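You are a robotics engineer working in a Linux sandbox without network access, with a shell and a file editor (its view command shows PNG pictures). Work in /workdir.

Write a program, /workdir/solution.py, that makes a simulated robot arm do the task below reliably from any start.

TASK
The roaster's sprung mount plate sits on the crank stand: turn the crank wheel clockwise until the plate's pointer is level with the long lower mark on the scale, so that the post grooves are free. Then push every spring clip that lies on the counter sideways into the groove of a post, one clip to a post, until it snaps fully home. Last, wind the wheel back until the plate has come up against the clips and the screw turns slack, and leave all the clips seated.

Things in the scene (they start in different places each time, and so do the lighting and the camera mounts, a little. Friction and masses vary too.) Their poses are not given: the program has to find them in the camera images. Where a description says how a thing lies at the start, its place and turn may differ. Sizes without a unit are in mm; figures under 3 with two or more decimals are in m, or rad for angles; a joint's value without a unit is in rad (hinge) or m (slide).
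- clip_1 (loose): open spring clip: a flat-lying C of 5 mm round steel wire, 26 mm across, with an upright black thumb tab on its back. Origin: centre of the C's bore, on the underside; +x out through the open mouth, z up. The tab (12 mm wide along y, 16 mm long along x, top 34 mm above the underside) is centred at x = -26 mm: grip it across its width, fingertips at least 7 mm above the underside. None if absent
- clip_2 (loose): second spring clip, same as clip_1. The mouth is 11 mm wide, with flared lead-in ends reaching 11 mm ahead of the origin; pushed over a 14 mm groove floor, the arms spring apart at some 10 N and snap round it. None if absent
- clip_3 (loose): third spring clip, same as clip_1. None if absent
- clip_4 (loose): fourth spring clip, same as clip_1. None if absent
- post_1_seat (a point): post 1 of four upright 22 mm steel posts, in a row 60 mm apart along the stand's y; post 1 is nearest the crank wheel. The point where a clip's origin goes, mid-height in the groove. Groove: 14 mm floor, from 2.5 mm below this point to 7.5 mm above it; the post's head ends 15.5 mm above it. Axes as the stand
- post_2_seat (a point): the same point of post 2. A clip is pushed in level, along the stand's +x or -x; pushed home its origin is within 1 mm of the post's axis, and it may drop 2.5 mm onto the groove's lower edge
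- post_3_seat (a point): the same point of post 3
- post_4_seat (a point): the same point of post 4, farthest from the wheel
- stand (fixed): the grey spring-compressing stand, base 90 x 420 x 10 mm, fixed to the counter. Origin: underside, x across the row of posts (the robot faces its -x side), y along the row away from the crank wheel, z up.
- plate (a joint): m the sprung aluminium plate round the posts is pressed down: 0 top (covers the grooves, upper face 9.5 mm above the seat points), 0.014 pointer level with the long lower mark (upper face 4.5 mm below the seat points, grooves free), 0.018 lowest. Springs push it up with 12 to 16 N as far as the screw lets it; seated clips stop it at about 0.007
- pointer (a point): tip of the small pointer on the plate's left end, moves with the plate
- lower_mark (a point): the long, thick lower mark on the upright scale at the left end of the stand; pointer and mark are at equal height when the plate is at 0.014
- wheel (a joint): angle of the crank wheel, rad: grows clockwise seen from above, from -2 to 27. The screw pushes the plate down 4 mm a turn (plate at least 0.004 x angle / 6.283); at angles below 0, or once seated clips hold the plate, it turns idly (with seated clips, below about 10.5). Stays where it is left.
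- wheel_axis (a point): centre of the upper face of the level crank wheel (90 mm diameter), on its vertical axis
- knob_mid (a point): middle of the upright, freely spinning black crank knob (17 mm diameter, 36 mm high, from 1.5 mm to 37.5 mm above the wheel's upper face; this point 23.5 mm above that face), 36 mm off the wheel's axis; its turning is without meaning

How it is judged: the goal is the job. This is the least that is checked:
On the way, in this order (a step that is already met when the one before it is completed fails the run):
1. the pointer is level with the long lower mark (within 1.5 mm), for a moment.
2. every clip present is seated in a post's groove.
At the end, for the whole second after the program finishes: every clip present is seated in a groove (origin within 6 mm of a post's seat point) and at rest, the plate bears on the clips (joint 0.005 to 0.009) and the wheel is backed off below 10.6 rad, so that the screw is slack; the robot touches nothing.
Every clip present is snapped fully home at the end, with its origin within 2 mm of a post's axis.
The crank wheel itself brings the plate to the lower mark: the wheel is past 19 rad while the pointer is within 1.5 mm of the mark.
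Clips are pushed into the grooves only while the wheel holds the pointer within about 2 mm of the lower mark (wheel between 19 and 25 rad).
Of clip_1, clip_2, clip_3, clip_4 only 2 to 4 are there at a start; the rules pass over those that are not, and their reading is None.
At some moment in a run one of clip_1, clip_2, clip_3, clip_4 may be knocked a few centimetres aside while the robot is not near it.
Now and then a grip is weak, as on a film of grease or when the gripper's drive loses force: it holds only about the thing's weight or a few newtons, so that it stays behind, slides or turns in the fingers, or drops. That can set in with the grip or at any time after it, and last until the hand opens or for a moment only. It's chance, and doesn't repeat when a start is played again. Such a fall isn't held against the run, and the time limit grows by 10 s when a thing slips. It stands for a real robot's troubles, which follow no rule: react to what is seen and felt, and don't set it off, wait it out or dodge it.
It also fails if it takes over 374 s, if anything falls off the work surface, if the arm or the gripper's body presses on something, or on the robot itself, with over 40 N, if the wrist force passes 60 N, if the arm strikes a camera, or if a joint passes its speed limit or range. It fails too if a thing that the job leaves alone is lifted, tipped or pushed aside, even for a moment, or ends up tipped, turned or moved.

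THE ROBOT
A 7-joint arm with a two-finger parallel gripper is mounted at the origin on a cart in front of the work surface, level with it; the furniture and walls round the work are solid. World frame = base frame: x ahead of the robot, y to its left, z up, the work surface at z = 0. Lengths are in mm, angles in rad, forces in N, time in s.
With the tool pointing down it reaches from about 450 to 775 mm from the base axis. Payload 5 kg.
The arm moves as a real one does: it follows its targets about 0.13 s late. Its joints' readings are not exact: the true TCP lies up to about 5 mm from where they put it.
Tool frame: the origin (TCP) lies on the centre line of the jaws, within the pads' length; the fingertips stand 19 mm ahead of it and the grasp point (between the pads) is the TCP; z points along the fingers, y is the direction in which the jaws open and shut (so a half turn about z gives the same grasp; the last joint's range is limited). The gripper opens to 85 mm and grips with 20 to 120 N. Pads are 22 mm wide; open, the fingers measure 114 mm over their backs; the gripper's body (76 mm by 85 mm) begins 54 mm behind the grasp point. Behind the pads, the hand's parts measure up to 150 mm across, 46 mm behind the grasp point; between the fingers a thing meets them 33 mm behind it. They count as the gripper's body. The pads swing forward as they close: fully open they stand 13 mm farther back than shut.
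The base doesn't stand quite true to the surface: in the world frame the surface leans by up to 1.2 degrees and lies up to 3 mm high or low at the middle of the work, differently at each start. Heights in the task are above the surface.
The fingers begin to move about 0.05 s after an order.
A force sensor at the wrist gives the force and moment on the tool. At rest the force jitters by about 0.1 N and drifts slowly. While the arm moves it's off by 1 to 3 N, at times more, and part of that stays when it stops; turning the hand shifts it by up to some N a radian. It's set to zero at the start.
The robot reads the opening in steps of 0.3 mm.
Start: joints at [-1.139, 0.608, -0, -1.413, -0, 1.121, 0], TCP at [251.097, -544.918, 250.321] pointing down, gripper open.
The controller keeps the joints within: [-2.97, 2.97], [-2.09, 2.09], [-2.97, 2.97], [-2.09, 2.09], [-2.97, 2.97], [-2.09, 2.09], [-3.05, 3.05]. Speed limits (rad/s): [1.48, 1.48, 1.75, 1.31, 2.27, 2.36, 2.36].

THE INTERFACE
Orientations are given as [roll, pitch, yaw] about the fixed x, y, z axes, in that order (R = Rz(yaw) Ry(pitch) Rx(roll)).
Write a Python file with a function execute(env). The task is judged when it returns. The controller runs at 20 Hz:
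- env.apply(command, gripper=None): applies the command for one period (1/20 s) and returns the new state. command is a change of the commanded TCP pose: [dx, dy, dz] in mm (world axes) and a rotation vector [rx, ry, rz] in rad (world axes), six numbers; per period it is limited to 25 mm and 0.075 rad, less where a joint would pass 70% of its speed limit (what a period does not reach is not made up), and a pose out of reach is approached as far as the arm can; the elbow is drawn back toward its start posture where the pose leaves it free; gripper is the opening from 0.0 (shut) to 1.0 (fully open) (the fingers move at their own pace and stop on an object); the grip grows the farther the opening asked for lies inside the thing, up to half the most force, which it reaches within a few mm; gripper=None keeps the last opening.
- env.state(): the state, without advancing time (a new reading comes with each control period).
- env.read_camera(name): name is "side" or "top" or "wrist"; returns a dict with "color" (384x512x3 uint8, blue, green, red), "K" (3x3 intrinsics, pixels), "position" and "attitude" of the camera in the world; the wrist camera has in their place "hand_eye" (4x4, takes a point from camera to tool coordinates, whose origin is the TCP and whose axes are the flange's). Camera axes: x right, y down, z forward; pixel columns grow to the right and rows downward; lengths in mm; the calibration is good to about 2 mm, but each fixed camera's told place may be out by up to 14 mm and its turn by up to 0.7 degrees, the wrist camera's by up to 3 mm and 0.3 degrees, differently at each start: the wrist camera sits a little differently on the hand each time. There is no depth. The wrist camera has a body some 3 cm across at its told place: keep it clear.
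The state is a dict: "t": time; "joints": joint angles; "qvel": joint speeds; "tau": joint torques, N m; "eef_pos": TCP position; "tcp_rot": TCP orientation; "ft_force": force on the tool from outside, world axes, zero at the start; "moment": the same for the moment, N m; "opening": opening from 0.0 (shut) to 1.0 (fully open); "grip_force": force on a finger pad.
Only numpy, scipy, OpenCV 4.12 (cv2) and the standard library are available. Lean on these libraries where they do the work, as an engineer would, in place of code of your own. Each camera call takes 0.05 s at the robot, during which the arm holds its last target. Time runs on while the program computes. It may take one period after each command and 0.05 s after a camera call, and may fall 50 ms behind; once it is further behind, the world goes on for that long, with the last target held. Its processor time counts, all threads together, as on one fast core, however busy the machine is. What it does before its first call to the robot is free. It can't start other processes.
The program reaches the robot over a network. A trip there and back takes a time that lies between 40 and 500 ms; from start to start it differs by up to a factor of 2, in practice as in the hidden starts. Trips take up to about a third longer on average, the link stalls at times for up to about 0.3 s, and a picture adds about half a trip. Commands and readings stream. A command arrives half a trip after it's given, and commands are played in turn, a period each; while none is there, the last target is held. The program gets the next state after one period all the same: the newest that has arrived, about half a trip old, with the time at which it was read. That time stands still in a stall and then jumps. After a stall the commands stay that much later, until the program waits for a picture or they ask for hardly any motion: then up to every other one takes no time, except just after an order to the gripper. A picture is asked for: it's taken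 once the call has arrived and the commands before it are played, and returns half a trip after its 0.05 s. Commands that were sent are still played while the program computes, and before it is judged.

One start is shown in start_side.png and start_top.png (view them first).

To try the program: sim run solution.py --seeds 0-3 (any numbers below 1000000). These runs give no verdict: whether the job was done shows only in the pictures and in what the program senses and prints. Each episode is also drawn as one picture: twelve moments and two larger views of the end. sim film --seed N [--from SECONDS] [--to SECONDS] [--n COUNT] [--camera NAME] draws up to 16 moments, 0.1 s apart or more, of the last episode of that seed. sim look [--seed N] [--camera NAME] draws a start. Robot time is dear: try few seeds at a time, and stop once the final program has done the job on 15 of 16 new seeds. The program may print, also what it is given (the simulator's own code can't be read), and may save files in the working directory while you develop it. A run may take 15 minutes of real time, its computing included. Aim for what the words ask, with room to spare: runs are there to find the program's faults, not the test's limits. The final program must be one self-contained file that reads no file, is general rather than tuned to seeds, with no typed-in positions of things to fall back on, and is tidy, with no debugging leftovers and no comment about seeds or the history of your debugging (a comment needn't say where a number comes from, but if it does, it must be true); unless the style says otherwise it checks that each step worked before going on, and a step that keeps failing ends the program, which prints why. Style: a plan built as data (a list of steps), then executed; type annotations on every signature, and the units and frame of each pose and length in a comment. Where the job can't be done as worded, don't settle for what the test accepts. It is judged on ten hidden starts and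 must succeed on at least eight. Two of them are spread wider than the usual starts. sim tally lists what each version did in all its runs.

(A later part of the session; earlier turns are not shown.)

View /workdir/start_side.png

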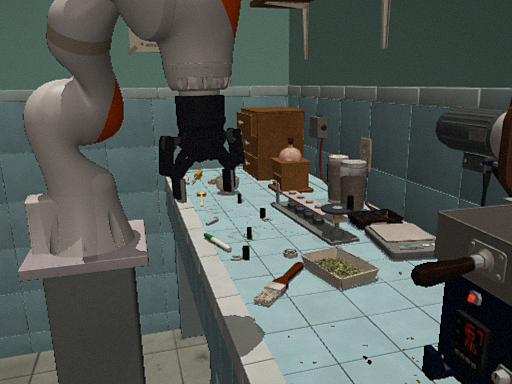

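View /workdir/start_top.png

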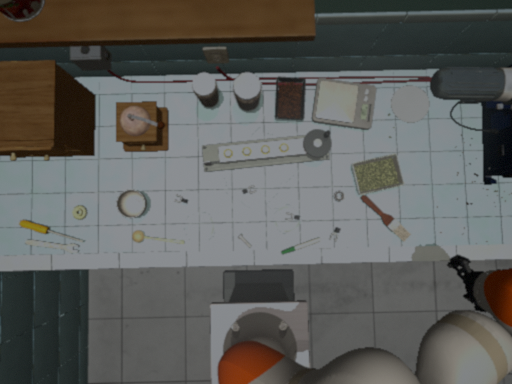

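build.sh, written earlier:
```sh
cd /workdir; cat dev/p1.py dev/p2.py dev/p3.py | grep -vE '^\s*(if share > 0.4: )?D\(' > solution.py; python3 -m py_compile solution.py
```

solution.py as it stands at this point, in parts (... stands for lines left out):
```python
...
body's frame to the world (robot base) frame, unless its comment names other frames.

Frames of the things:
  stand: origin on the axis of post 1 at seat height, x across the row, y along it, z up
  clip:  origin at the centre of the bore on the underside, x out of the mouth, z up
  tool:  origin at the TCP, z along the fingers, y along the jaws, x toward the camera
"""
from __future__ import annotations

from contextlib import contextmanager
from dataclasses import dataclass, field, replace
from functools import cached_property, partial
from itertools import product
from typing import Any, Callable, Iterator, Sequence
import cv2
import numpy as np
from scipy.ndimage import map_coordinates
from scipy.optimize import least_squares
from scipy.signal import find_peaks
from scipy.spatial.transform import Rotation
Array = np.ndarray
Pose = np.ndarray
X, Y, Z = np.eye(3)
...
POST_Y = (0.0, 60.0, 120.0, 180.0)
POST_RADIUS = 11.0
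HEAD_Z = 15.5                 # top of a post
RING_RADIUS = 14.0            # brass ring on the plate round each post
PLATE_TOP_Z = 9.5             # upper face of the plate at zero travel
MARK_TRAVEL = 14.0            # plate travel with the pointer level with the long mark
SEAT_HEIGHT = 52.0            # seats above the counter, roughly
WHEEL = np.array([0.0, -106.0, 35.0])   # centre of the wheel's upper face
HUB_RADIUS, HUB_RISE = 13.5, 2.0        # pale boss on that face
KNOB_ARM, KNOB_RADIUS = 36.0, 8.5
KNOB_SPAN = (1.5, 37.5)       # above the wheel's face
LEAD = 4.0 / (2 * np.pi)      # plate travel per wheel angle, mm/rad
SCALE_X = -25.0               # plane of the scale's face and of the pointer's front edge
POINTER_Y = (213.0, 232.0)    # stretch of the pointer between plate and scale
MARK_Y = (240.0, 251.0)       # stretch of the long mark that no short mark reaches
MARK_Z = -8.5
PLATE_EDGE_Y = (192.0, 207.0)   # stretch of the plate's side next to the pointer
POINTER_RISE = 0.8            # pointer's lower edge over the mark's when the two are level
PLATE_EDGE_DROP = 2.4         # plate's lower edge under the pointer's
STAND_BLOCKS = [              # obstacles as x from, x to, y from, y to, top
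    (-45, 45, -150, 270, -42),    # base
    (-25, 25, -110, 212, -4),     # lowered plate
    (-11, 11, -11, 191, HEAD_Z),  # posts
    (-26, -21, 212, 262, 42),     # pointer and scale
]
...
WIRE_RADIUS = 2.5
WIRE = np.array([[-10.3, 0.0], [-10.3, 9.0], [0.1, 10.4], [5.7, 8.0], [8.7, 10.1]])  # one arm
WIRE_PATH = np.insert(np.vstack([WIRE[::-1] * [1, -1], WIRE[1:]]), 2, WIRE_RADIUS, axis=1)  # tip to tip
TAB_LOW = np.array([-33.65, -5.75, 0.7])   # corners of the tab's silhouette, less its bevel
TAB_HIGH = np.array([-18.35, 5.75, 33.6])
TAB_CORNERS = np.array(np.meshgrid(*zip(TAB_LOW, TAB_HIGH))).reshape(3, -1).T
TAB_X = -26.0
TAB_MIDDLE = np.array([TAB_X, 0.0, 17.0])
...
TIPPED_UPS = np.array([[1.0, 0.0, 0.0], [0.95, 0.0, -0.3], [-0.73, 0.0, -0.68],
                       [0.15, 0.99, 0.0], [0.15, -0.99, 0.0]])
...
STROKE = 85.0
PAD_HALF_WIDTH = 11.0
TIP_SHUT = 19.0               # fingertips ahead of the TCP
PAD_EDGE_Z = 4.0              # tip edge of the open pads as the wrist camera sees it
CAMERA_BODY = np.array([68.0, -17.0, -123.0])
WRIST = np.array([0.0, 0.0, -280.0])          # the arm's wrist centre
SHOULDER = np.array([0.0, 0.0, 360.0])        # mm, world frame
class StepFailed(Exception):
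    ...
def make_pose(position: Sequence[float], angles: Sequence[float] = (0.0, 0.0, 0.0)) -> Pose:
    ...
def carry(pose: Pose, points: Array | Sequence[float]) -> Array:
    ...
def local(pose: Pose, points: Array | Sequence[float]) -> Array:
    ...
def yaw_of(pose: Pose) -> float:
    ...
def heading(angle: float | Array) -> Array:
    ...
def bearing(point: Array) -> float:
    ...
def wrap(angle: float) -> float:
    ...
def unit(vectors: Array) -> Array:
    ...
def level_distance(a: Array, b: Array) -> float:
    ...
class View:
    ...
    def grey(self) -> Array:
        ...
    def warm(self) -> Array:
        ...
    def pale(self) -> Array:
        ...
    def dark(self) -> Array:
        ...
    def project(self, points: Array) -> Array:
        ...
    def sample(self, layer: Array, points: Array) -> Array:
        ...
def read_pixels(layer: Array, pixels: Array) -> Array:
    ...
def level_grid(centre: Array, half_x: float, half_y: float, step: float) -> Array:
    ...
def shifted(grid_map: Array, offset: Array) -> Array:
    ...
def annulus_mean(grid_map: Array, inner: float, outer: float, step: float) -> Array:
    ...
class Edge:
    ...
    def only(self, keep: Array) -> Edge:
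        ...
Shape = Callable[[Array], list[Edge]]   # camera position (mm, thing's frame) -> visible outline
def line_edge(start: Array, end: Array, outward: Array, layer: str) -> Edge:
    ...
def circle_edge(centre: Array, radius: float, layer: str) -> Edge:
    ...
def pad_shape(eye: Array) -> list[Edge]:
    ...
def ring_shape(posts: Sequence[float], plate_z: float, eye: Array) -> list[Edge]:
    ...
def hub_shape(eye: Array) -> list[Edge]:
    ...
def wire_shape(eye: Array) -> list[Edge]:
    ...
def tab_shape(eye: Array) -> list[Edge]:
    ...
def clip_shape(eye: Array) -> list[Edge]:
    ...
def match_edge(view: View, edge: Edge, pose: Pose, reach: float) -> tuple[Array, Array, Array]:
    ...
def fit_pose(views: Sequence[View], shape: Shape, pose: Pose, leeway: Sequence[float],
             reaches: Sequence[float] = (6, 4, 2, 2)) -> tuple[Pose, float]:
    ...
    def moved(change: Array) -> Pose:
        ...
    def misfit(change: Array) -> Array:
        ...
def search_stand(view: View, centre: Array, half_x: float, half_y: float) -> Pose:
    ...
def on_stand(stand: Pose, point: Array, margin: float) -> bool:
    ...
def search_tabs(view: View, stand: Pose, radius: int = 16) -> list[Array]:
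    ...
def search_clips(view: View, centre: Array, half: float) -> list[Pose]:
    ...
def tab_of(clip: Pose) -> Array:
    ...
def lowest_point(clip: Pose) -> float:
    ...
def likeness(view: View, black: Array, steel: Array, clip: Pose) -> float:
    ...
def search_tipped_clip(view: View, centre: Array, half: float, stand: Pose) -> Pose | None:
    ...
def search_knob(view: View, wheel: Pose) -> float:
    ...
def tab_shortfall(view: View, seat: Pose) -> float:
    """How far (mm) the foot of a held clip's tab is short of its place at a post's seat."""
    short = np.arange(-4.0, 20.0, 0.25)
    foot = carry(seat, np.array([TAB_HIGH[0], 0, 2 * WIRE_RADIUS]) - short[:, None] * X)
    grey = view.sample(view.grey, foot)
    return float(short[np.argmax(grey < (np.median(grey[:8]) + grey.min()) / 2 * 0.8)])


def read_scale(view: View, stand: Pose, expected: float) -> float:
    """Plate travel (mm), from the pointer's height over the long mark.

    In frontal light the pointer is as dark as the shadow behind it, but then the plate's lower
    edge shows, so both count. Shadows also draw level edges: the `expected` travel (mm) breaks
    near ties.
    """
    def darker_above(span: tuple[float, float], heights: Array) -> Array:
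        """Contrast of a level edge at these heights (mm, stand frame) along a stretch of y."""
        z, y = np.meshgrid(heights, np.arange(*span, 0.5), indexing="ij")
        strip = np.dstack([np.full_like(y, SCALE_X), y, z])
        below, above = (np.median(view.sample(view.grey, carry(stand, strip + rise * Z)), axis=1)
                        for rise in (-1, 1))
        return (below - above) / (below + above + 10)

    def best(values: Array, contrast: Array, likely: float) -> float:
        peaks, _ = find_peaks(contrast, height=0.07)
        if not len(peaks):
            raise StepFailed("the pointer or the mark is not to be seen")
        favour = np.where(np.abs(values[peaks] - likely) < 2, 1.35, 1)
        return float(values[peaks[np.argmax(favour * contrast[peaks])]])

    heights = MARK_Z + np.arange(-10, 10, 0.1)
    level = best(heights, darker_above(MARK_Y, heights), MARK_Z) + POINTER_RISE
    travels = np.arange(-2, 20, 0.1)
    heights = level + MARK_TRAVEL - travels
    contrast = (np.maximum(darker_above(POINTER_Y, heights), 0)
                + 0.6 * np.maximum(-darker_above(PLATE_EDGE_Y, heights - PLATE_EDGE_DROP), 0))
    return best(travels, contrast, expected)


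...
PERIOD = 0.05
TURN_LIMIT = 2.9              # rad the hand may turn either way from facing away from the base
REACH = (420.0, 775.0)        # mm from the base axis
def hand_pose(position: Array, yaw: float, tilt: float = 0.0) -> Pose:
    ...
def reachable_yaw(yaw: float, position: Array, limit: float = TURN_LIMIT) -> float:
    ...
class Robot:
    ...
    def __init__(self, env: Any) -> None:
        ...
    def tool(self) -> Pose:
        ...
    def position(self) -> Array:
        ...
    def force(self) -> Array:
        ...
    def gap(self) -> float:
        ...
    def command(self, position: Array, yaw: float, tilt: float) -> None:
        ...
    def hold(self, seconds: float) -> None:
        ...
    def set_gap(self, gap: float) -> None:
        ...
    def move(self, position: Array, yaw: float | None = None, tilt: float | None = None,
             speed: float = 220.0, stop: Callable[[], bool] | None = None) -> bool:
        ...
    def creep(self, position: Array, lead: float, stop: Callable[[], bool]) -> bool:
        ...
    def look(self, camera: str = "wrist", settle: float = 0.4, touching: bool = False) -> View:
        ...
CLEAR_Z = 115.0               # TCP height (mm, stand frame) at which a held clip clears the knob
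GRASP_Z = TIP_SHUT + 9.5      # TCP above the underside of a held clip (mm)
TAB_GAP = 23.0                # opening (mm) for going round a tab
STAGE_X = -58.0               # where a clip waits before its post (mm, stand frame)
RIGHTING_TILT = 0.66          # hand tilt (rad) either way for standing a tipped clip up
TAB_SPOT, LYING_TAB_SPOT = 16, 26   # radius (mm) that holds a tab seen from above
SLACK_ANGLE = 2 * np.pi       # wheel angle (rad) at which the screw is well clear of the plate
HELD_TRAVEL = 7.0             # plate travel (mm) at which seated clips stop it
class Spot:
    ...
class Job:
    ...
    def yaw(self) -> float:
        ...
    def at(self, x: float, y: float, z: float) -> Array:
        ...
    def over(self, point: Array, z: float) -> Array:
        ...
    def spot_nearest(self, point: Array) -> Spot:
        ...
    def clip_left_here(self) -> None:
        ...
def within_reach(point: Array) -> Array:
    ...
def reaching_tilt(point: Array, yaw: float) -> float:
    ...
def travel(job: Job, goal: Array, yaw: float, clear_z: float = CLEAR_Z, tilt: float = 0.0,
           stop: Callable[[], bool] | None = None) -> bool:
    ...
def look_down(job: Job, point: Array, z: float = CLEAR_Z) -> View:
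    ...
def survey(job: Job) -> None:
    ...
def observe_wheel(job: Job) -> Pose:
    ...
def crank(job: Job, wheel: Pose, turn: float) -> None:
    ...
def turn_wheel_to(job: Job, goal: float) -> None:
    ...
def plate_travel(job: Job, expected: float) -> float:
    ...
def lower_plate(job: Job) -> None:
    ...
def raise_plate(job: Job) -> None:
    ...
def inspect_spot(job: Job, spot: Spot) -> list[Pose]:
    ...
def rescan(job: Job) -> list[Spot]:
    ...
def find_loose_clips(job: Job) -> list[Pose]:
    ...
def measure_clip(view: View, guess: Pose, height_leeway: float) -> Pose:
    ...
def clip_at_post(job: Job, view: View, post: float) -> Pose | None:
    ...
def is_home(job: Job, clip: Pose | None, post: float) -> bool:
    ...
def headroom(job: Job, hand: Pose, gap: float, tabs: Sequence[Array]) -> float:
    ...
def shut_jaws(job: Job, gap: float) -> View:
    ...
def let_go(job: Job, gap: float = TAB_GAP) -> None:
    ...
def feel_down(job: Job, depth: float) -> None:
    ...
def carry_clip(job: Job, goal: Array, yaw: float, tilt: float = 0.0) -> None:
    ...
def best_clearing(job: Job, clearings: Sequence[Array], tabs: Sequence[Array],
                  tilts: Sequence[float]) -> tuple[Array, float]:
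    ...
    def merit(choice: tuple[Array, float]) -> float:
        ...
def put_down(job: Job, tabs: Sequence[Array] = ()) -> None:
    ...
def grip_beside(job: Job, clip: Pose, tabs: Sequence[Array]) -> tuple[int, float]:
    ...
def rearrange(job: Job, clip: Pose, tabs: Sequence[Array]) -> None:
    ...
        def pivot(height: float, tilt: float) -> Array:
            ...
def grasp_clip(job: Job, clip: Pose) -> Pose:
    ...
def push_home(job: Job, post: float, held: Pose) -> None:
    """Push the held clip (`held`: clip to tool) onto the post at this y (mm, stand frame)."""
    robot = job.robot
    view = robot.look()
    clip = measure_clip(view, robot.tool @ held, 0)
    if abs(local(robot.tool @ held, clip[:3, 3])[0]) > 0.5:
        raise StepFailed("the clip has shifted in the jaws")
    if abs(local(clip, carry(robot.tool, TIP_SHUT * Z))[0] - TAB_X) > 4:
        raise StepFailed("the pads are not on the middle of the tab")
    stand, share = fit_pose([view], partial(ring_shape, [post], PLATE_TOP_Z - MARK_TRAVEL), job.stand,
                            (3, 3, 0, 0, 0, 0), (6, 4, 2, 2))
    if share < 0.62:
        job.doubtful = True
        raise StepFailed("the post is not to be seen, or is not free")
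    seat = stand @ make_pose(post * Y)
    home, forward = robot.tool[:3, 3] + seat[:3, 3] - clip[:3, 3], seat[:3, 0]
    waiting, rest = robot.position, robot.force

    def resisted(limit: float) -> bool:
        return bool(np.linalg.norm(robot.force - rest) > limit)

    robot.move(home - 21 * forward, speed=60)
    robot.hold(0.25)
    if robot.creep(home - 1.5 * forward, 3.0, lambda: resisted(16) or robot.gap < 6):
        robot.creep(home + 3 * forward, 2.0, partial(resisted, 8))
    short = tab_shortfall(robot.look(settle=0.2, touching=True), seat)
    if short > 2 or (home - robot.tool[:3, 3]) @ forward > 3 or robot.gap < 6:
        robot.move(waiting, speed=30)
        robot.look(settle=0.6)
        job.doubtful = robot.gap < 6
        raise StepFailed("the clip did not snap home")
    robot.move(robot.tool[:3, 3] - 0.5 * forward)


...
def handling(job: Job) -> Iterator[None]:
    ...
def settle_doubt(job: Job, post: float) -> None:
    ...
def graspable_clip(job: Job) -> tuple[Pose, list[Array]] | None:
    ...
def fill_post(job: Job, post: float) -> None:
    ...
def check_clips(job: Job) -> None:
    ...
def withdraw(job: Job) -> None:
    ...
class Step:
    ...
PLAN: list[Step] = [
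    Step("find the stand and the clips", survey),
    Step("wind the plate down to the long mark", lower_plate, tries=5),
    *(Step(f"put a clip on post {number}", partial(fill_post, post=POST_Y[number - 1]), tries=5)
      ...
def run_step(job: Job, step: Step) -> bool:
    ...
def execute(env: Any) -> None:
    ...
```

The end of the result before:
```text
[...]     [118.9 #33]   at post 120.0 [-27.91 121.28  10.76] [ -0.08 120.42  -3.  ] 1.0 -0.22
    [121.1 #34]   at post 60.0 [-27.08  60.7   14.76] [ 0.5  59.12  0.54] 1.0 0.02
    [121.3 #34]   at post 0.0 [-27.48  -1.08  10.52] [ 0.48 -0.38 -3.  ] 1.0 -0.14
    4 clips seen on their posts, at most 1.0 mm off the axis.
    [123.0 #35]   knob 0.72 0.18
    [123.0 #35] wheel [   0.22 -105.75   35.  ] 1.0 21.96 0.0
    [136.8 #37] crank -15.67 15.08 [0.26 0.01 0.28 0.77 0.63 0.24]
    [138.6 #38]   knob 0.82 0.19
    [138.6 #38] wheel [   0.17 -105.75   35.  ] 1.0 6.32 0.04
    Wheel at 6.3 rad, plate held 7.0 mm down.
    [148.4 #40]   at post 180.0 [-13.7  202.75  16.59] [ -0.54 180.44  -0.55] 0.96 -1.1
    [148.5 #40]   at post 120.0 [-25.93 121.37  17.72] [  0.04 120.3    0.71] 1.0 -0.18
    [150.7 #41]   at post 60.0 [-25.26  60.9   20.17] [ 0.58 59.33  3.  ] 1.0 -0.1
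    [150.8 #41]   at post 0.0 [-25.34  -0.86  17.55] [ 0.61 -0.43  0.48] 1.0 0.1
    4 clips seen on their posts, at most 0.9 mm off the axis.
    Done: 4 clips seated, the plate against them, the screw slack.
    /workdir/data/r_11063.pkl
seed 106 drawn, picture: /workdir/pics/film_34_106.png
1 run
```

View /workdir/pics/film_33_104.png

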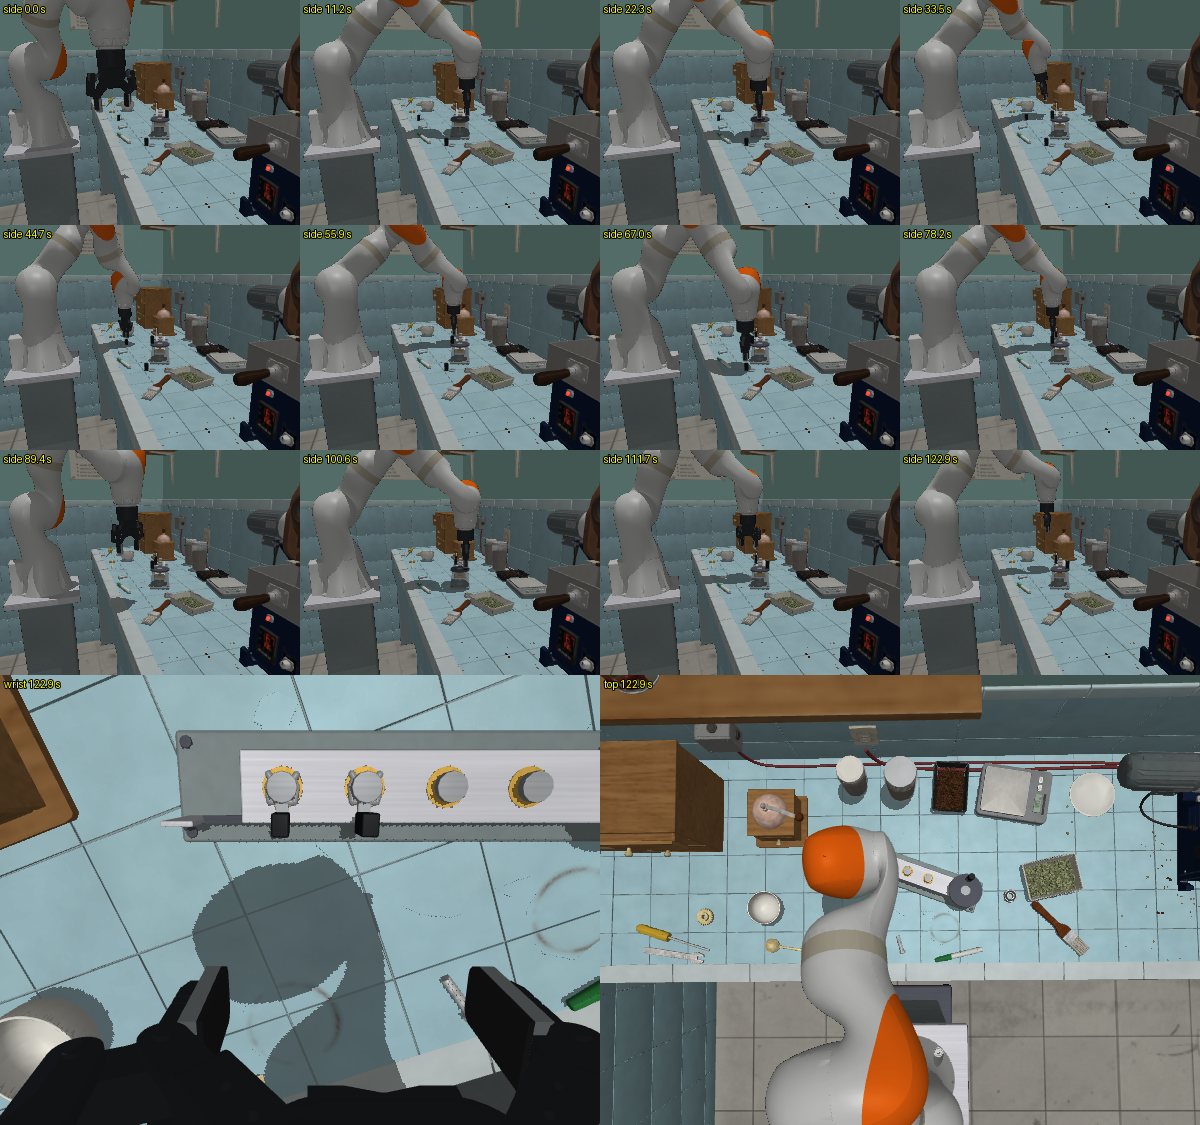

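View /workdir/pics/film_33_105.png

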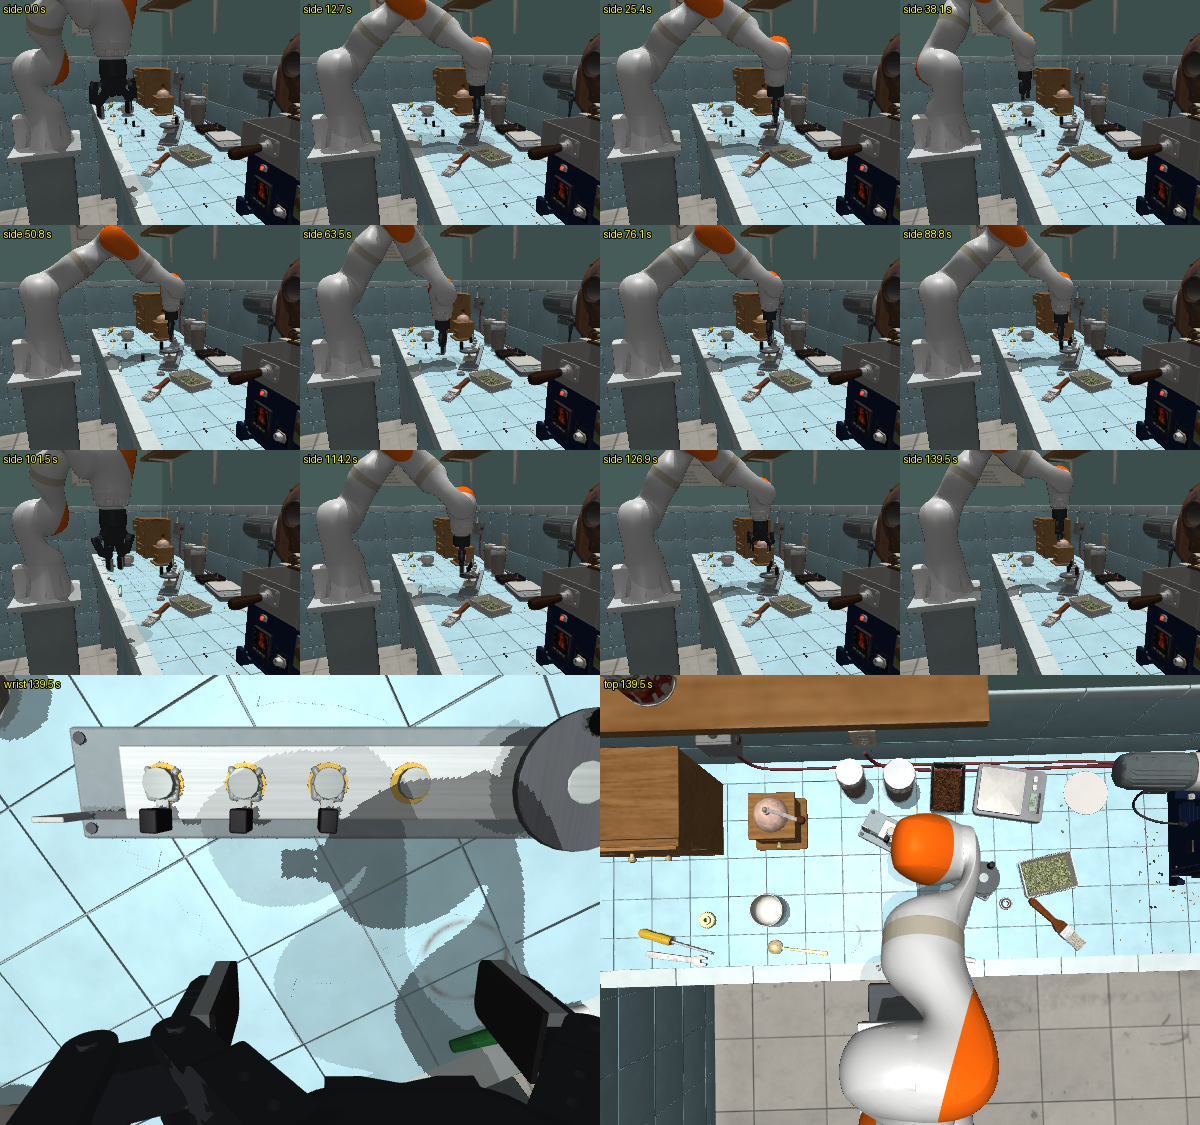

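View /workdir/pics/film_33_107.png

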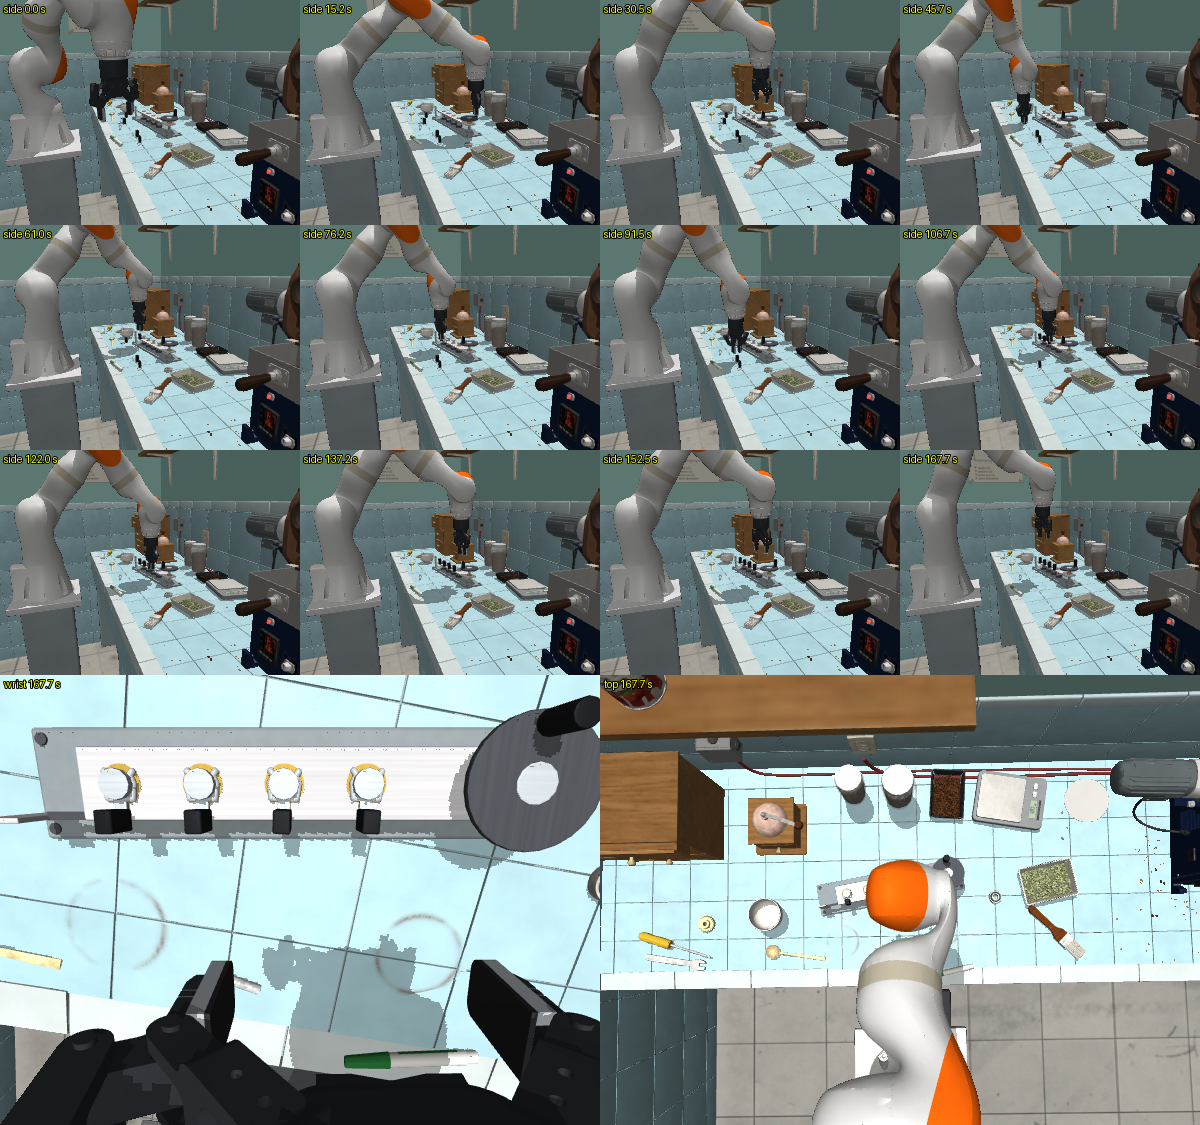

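```bash
cd /workdir; cat dev/show.py; python3 dev/show.py c 11063:13,19,25,31
```

View /workdir/m.png

```text
import sys;sys.path.insert(0,'/workdir/dev')
from mont import *
ims=[];crop=sys.argv[1]=='c'
for a in sys.argv[2:]:
    f,idx=a.split(':');sh=pickle.load(open(f'/workdir/data/r_{f}.pkl','rb'))[0]
    for i in idx.split(','):
        im=sh[int(i)]['color']
        if crop: im=cv2.resize(np.clip(im[140:332,170:426]*1.6,0,255).astype('u1'),(512,384),interpolation=cv2.INTER_CUBIC)
        im=im.copy();cv2.putText(im,f+':'+i,(5,15),0,.5,(0,0,255));ims.append(im)
mont(ims,4 if len(ims)>9 else 3,.95 if len(ims)>9 else 1.2)
```

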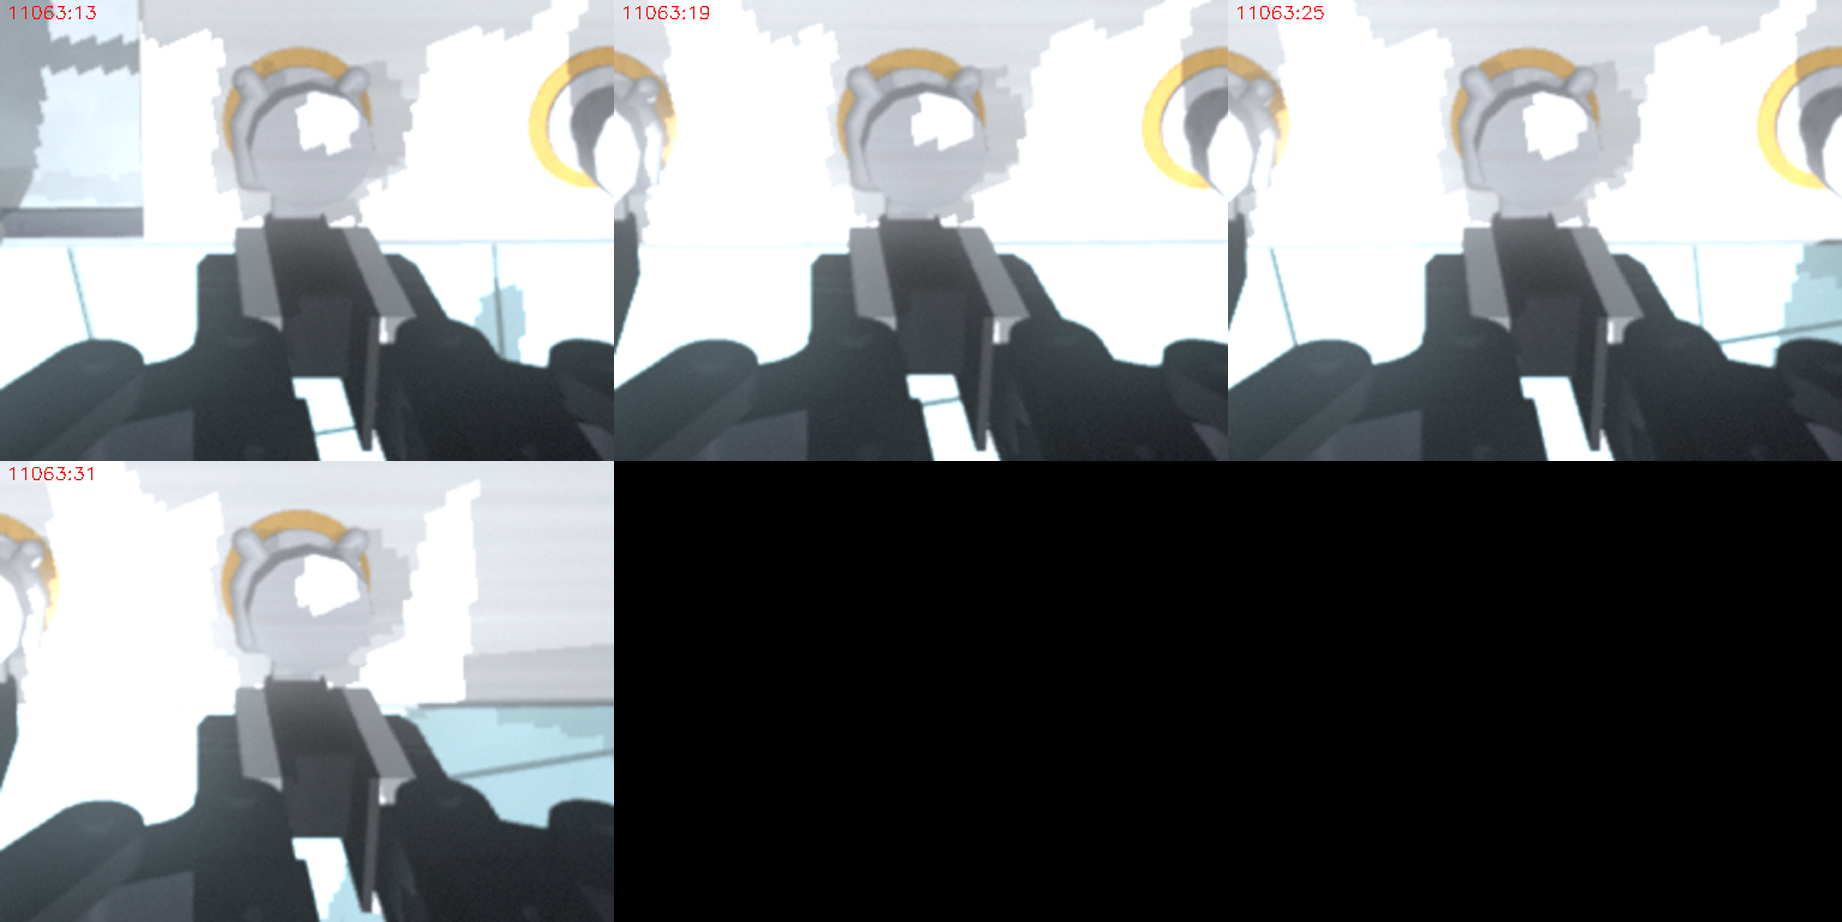

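```bash
cd /workdir; cat > dev/t14.py <<'E'
import glob,pickle
exec(open('/workdir/solution.py').read().replace('from __future__ import annotations','from __future__ import annotations'))
def new(view,seat):
    short = np.arange(-6.0, 20.0, 0.25)
    foot = carry(seat, np.array([TAB_HIGH[0], 0, 2 * WIRE_RADIUS]) - short[:, None] * X)
    pale = view.sample(view.pale, foot)
    d=pale[:-8]-pale[8:]
    k=np.argmax(d); o=np.delete(d,np.arange(max(k-8,0),min(k+9,len(d)))).max()
    return float(short[4:-4][k]),round(float(d[k]),2),round(float(o),2)
for f in sorted(glob.glob('/workdir/data/r_*.pkl')):
    sh,log=pickle.load(open(f,'rb')); out=[]
    for i,s in enumerate(sh):
        st=s['state']
        if 'hand_eye' not in s or i==0: continue
        p=sh[i-1]['state']; d=np.array(st['eef_pos'])-np.array(p['eef_pos'])
        if 9<85*st['opening']<12 and 9<85*p['opening']<12 and 45<np.hypot(*d[:2])<65 and abs(d[2])<4 and st['eef_pos'][2]>65:
            v=View(s['color'],np.array(s['K']),np.array(s['hand_eye']))
            seat=make_pose((26,0,28.3),(np.pi,0,0))
            out.append((i,tab_shortfall(v,seat),*new(v,seat)))
    print(f[-11:],out)
E
python3 dev/t14.py
```

```text
r_11063.pkl [(13, 0.75, -1.25, 1.05, 0.21), (19, 1.25, -1.25, 0.96, 0.21), (25, 1.0, -1.25, 1.04, 0.2), (31, 1.25, -1.25, 1.0, 0.2)]
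r_24548.pkl [(19, -0.25, 0.25, 4.05, 0.98), (25, 0.25, 0.25, 4.83, 0.2), (31, -0.5, -0.25, 4.22, 0.24)]
r_25943.pkl [(16, -1.0, -1.25, 2.89, 0.47), (22, -0.75, -1.0, 3.0, 0.15), (28, -1.0, -1.25, 2.92, 0.18)]
r_32326.pkl [(13, -1.25, -1.25, 4.5, 0.41), (19, -1.75, -1.75, 4.41, 0.62), (25, -1.5, -1.5, 4.34, 0.51), (31, -1.75, -1.75, 4.46, 0.67)]
r_33526.pkl [(19, 12.5, 12.5, 3.54, 0.59), (20, 12.5, 12.5, 3.62, 0.43), (27, 0.0, -0.25, 3.65, 0.16), (48, 0.25, 0.25, 3.44, 0.21), (54, 0.0, 0.0, 3.47, 0.23)]
r_45102.pkl []
r_46444.pkl [(13, -2.5, -3.5, 3.88, 1.14), (19, -2.75, -3.5, 3.98, 1.22)]
/r_4812.pkl [(13, -1.25, -1.5, 1.96, 0.07), (19, -0.75, -1.25, 1.95, 0.08), (25, -0.75, -1.25, 1.94, 0.11)]
r_53412.pkl [(22, -1.5, -1.75, 3.77, 0.23), (61, -1.25, -1.25, 4.07, 0.31)]
r_68245.pkl [(13, 12.0, 12.5, 3.55, 0.95), (19, -0.25, 0.25, 3.86, 1.23)]
r_73792.pkl []
r_74369.pkl [(13, 0.0, -0.25, 2.91, 0.3)]
r_76997.pkl [(13, -2.25, -2.75, 2.45, 0.15), (19, -2.25, -2.75, 2.43, 0.15), (25, -2.5, -3.0, 2.5, 0.21)]
r_78786.pkl [(13, -0.5, -0.25, 4.47, 0.72), (19, -0.5, -0.25, 4.48, 0.78)]
r_83624.pkl [(13, -0.75, -0.75, 1.67, 0.94)]
r_94361.pkl []
```

```bash
cd /workdir; python3 - <<'E'
p=open('dev/p1.py').read()
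old=p[p.index("    short = np.arange(-4.0, 20.0"):p.index("def read_scale")]
new='''    short = np.arange(-6.0, 20.0, 0.25)
    foot = carry(seat, np.array([TAB_HIGH[0], 0, 2 * WIRE_RADIUS]) - short[:, None] * X)
    pale = view.sample(view.pale, foot)
    return float(short[4:-4][np.argmax(pale[:-8] - pale[8:])])


'''
open('dev/p1.py','w').write(p.replace(old,new))
p=open('dev/p3.py').read()
assert p.count("if short > 2 or")==1
open('dev/p3.py','w').write(p.replace("if short > 2 or","if short > 3 or"))
E
bash dev/build.sh; grep -n " D(" solution.py; awk 'length>110{print FNR": "length}' solution.py; md5sum solution.py; sim run solution.py --seeds 108-111
```

```text
8a217915e52b46d46814649631c68cfe  solution.py
seed 108: ran (140.16 s, 2.68 s of it while the program computed)
  peaks (forces smoothed over 0.04 s; joint_speed as a share of its limit): {'wrist_N': 30.39, 'joint_speed': 0.61}
  printed:
    Wheel at 22.0 rad, pointer +0.3 mm from the long mark.
    3 clips seen on their posts, at most 0.7 mm off the axis.
    Wheel at 6.3 rad, plate held 7.0 mm down.
    3 clips seen on their posts, at most 0.8 mm off the axis.
    Done: 3 clips seated, the plate against them, the screw slack.
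seed 109: ran (161.42 s, 3.38 s of it while the program computed)
  peaks (forces smoothed over 0.04 s; joint_speed as a share of its limit): {'wrist_N': 20.55, 'joint_speed': 0.63}
  printed:
    Wheel at 22.0 rad, pointer -0.0 mm from the long mark.
    The grip is weak: taking a new one.
    The grip is weak: taking a new one.
    4 clips seen on their posts, at most 0.7 mm off the axis.
    Wheel at 6.3 rad, plate held 7.0 mm down.
    4 clips seen on their posts, at most 0.7 mm off the axis.
    Done: 4 clips seated, the plate against them, the screw slack.
seed 110: ran (129.96 s, 2.03 s of it while the program computed)
  peaks (forces smoothed over 0.04 s; joint_speed as a share of its limit): {'wrist_N': 30.11, 'joint_speed': 0.58}
  printed:
    Wheel at 22.0 rad, pointer -0.2 mm from the long mark.
    The grip is weak: taking a new one.
    2 clips seen on their posts, at most 0.8 mm off the axis.
    Wheel at 6.3 rad, plate held 7.4 mm down.
    2 clips seen on their posts, at most 1.3 mm off the axis.
    Done: 2 clips seated, the plate against them, the screw slack.
seed 111: ran (143.78 s, 2.57 s of it while the program computed)
  peaks (forces smoothed over 0.04 s; joint_speed as a share of its limit): {'wrist_N': 15.49, 'joint_speed': 0.64}
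  printed:
    Wheel at 22.0 rad, pointer +1.0 mm from the long mark.
    3 clips seen on their posts, at most 0.5 mm off the axis.
    Wheel at 6.3 rad, plate held 6.7 mm down.
    3 clips seen on their posts, at most 0.7 mm off the axis.
    Done: 3 clips seated, the plate against them, the screw slack.
seed 108 drawn, picture: /workdir/pics/film_38_108.png
seed 109 drawn, picture: /workdir/pics/film_38_109.png
seed 110 drawn, picture: /workdir/pics/film_38_110.png
seed 111 drawn, picture: /workdir/pics/film_38_111.png
4 run
```

```bash
cd /workdir; sim run solution.py --seeds 112-115; sim look --seed 108 --camera top
```

```text
seed 112: ran (165.72 s, 3.01 s of it while the program computed)
  peaks (forces smoothed over 0.04 s; joint_speed as a share of its limit): {'wrist_N': 21.77, 'joint_speed': 0.67}
  printed:
    Wheel at 22.0 rad, pointer +0.1 mm from the long mark.
    put a clip on post 4, try 1 of 5: the clip has shifted in the jaws
    The grip is weak: taking a new one.
    3 clips seen on their posts, at most 0.6 mm off the axis.
    Wheel at 6.3 rad, plate held 6.8 mm down.
    3 clips seen on their posts, at most 1.0 mm off the axis.
    Done: 3 clips seated, the plate against them, the screw slack.
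seed 113: ran (108.07 s, 2.02 s of it while the program computed)
  peaks (forces smoothed over 0.04 s; joint_speed as a share of its limit): {'wrist_N': 16.17, 'joint_speed': 0.63}
  printed:
    Wheel at 22.0 rad, pointer -0.2 mm from the long mark.
    2 clips seen on their posts, at most 0.4 mm off the axis.
    Wheel at 6.3 rad, plate held 6.9 mm down.
    2 clips seen on their posts, at most 0.7 mm off the axis.
    Done: 2 clips seated, the plate against them, the screw slack.
seed 114: ran (119.05 s, 1.98 s of it while the program computed)
  peaks (forces smoothed over 0.04 s; joint_speed as a share of its limit): {'wrist_N': 21.76, 'joint_speed': 0.64}
  printed:
    Wheel at 22.0 rad, pointer -0.0 mm from the long mark.
    2 clips seen on their posts, at most 1.0 mm off the axis.
    Wheel at 6.3 rad, plate held 6.8 mm down.
    2 clips seen on their posts, at most 0.4 mm off the axis.
    Done: 2 clips seated, the plate against them, the screw slack.
seed 115: ran (169.8 s, 3.14 s of it while the program computed)
  peaks (forces smoothed over 0.04 s; joint_speed as a share of its limit): {'wrist_N': 16.56, 'joint_speed': 0.65}
  printed:
    Wheel at 22.0 rad, pointer +0.3 mm from the long mark.
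    The grip is weak: taking a new one.
    The grip is weak: taking a new one.
    The grip is weak: taking a new one.
    4 clips seen on their posts, at most 0.9 mm off the axis.
    Wheel at 6.3 rad, plate held 7.4 mm down.
    4 clips seen on their posts, at most 0.8 mm off the axis.
    Done: 4 clips seated, the plate against them, the screw slack.
seed 112 drawn, picture: /workdir/pics/film_42_112.png
seed 113 drawn, picture: /workdir/pics/film_42_113.png
seed 114 drawn, picture: /workdir/pics/film_42_114.png
seed 115 drawn, picture: /workdir/pics/film_42_115.png
4 run
picture: /workdir/pics/look_57.png
```

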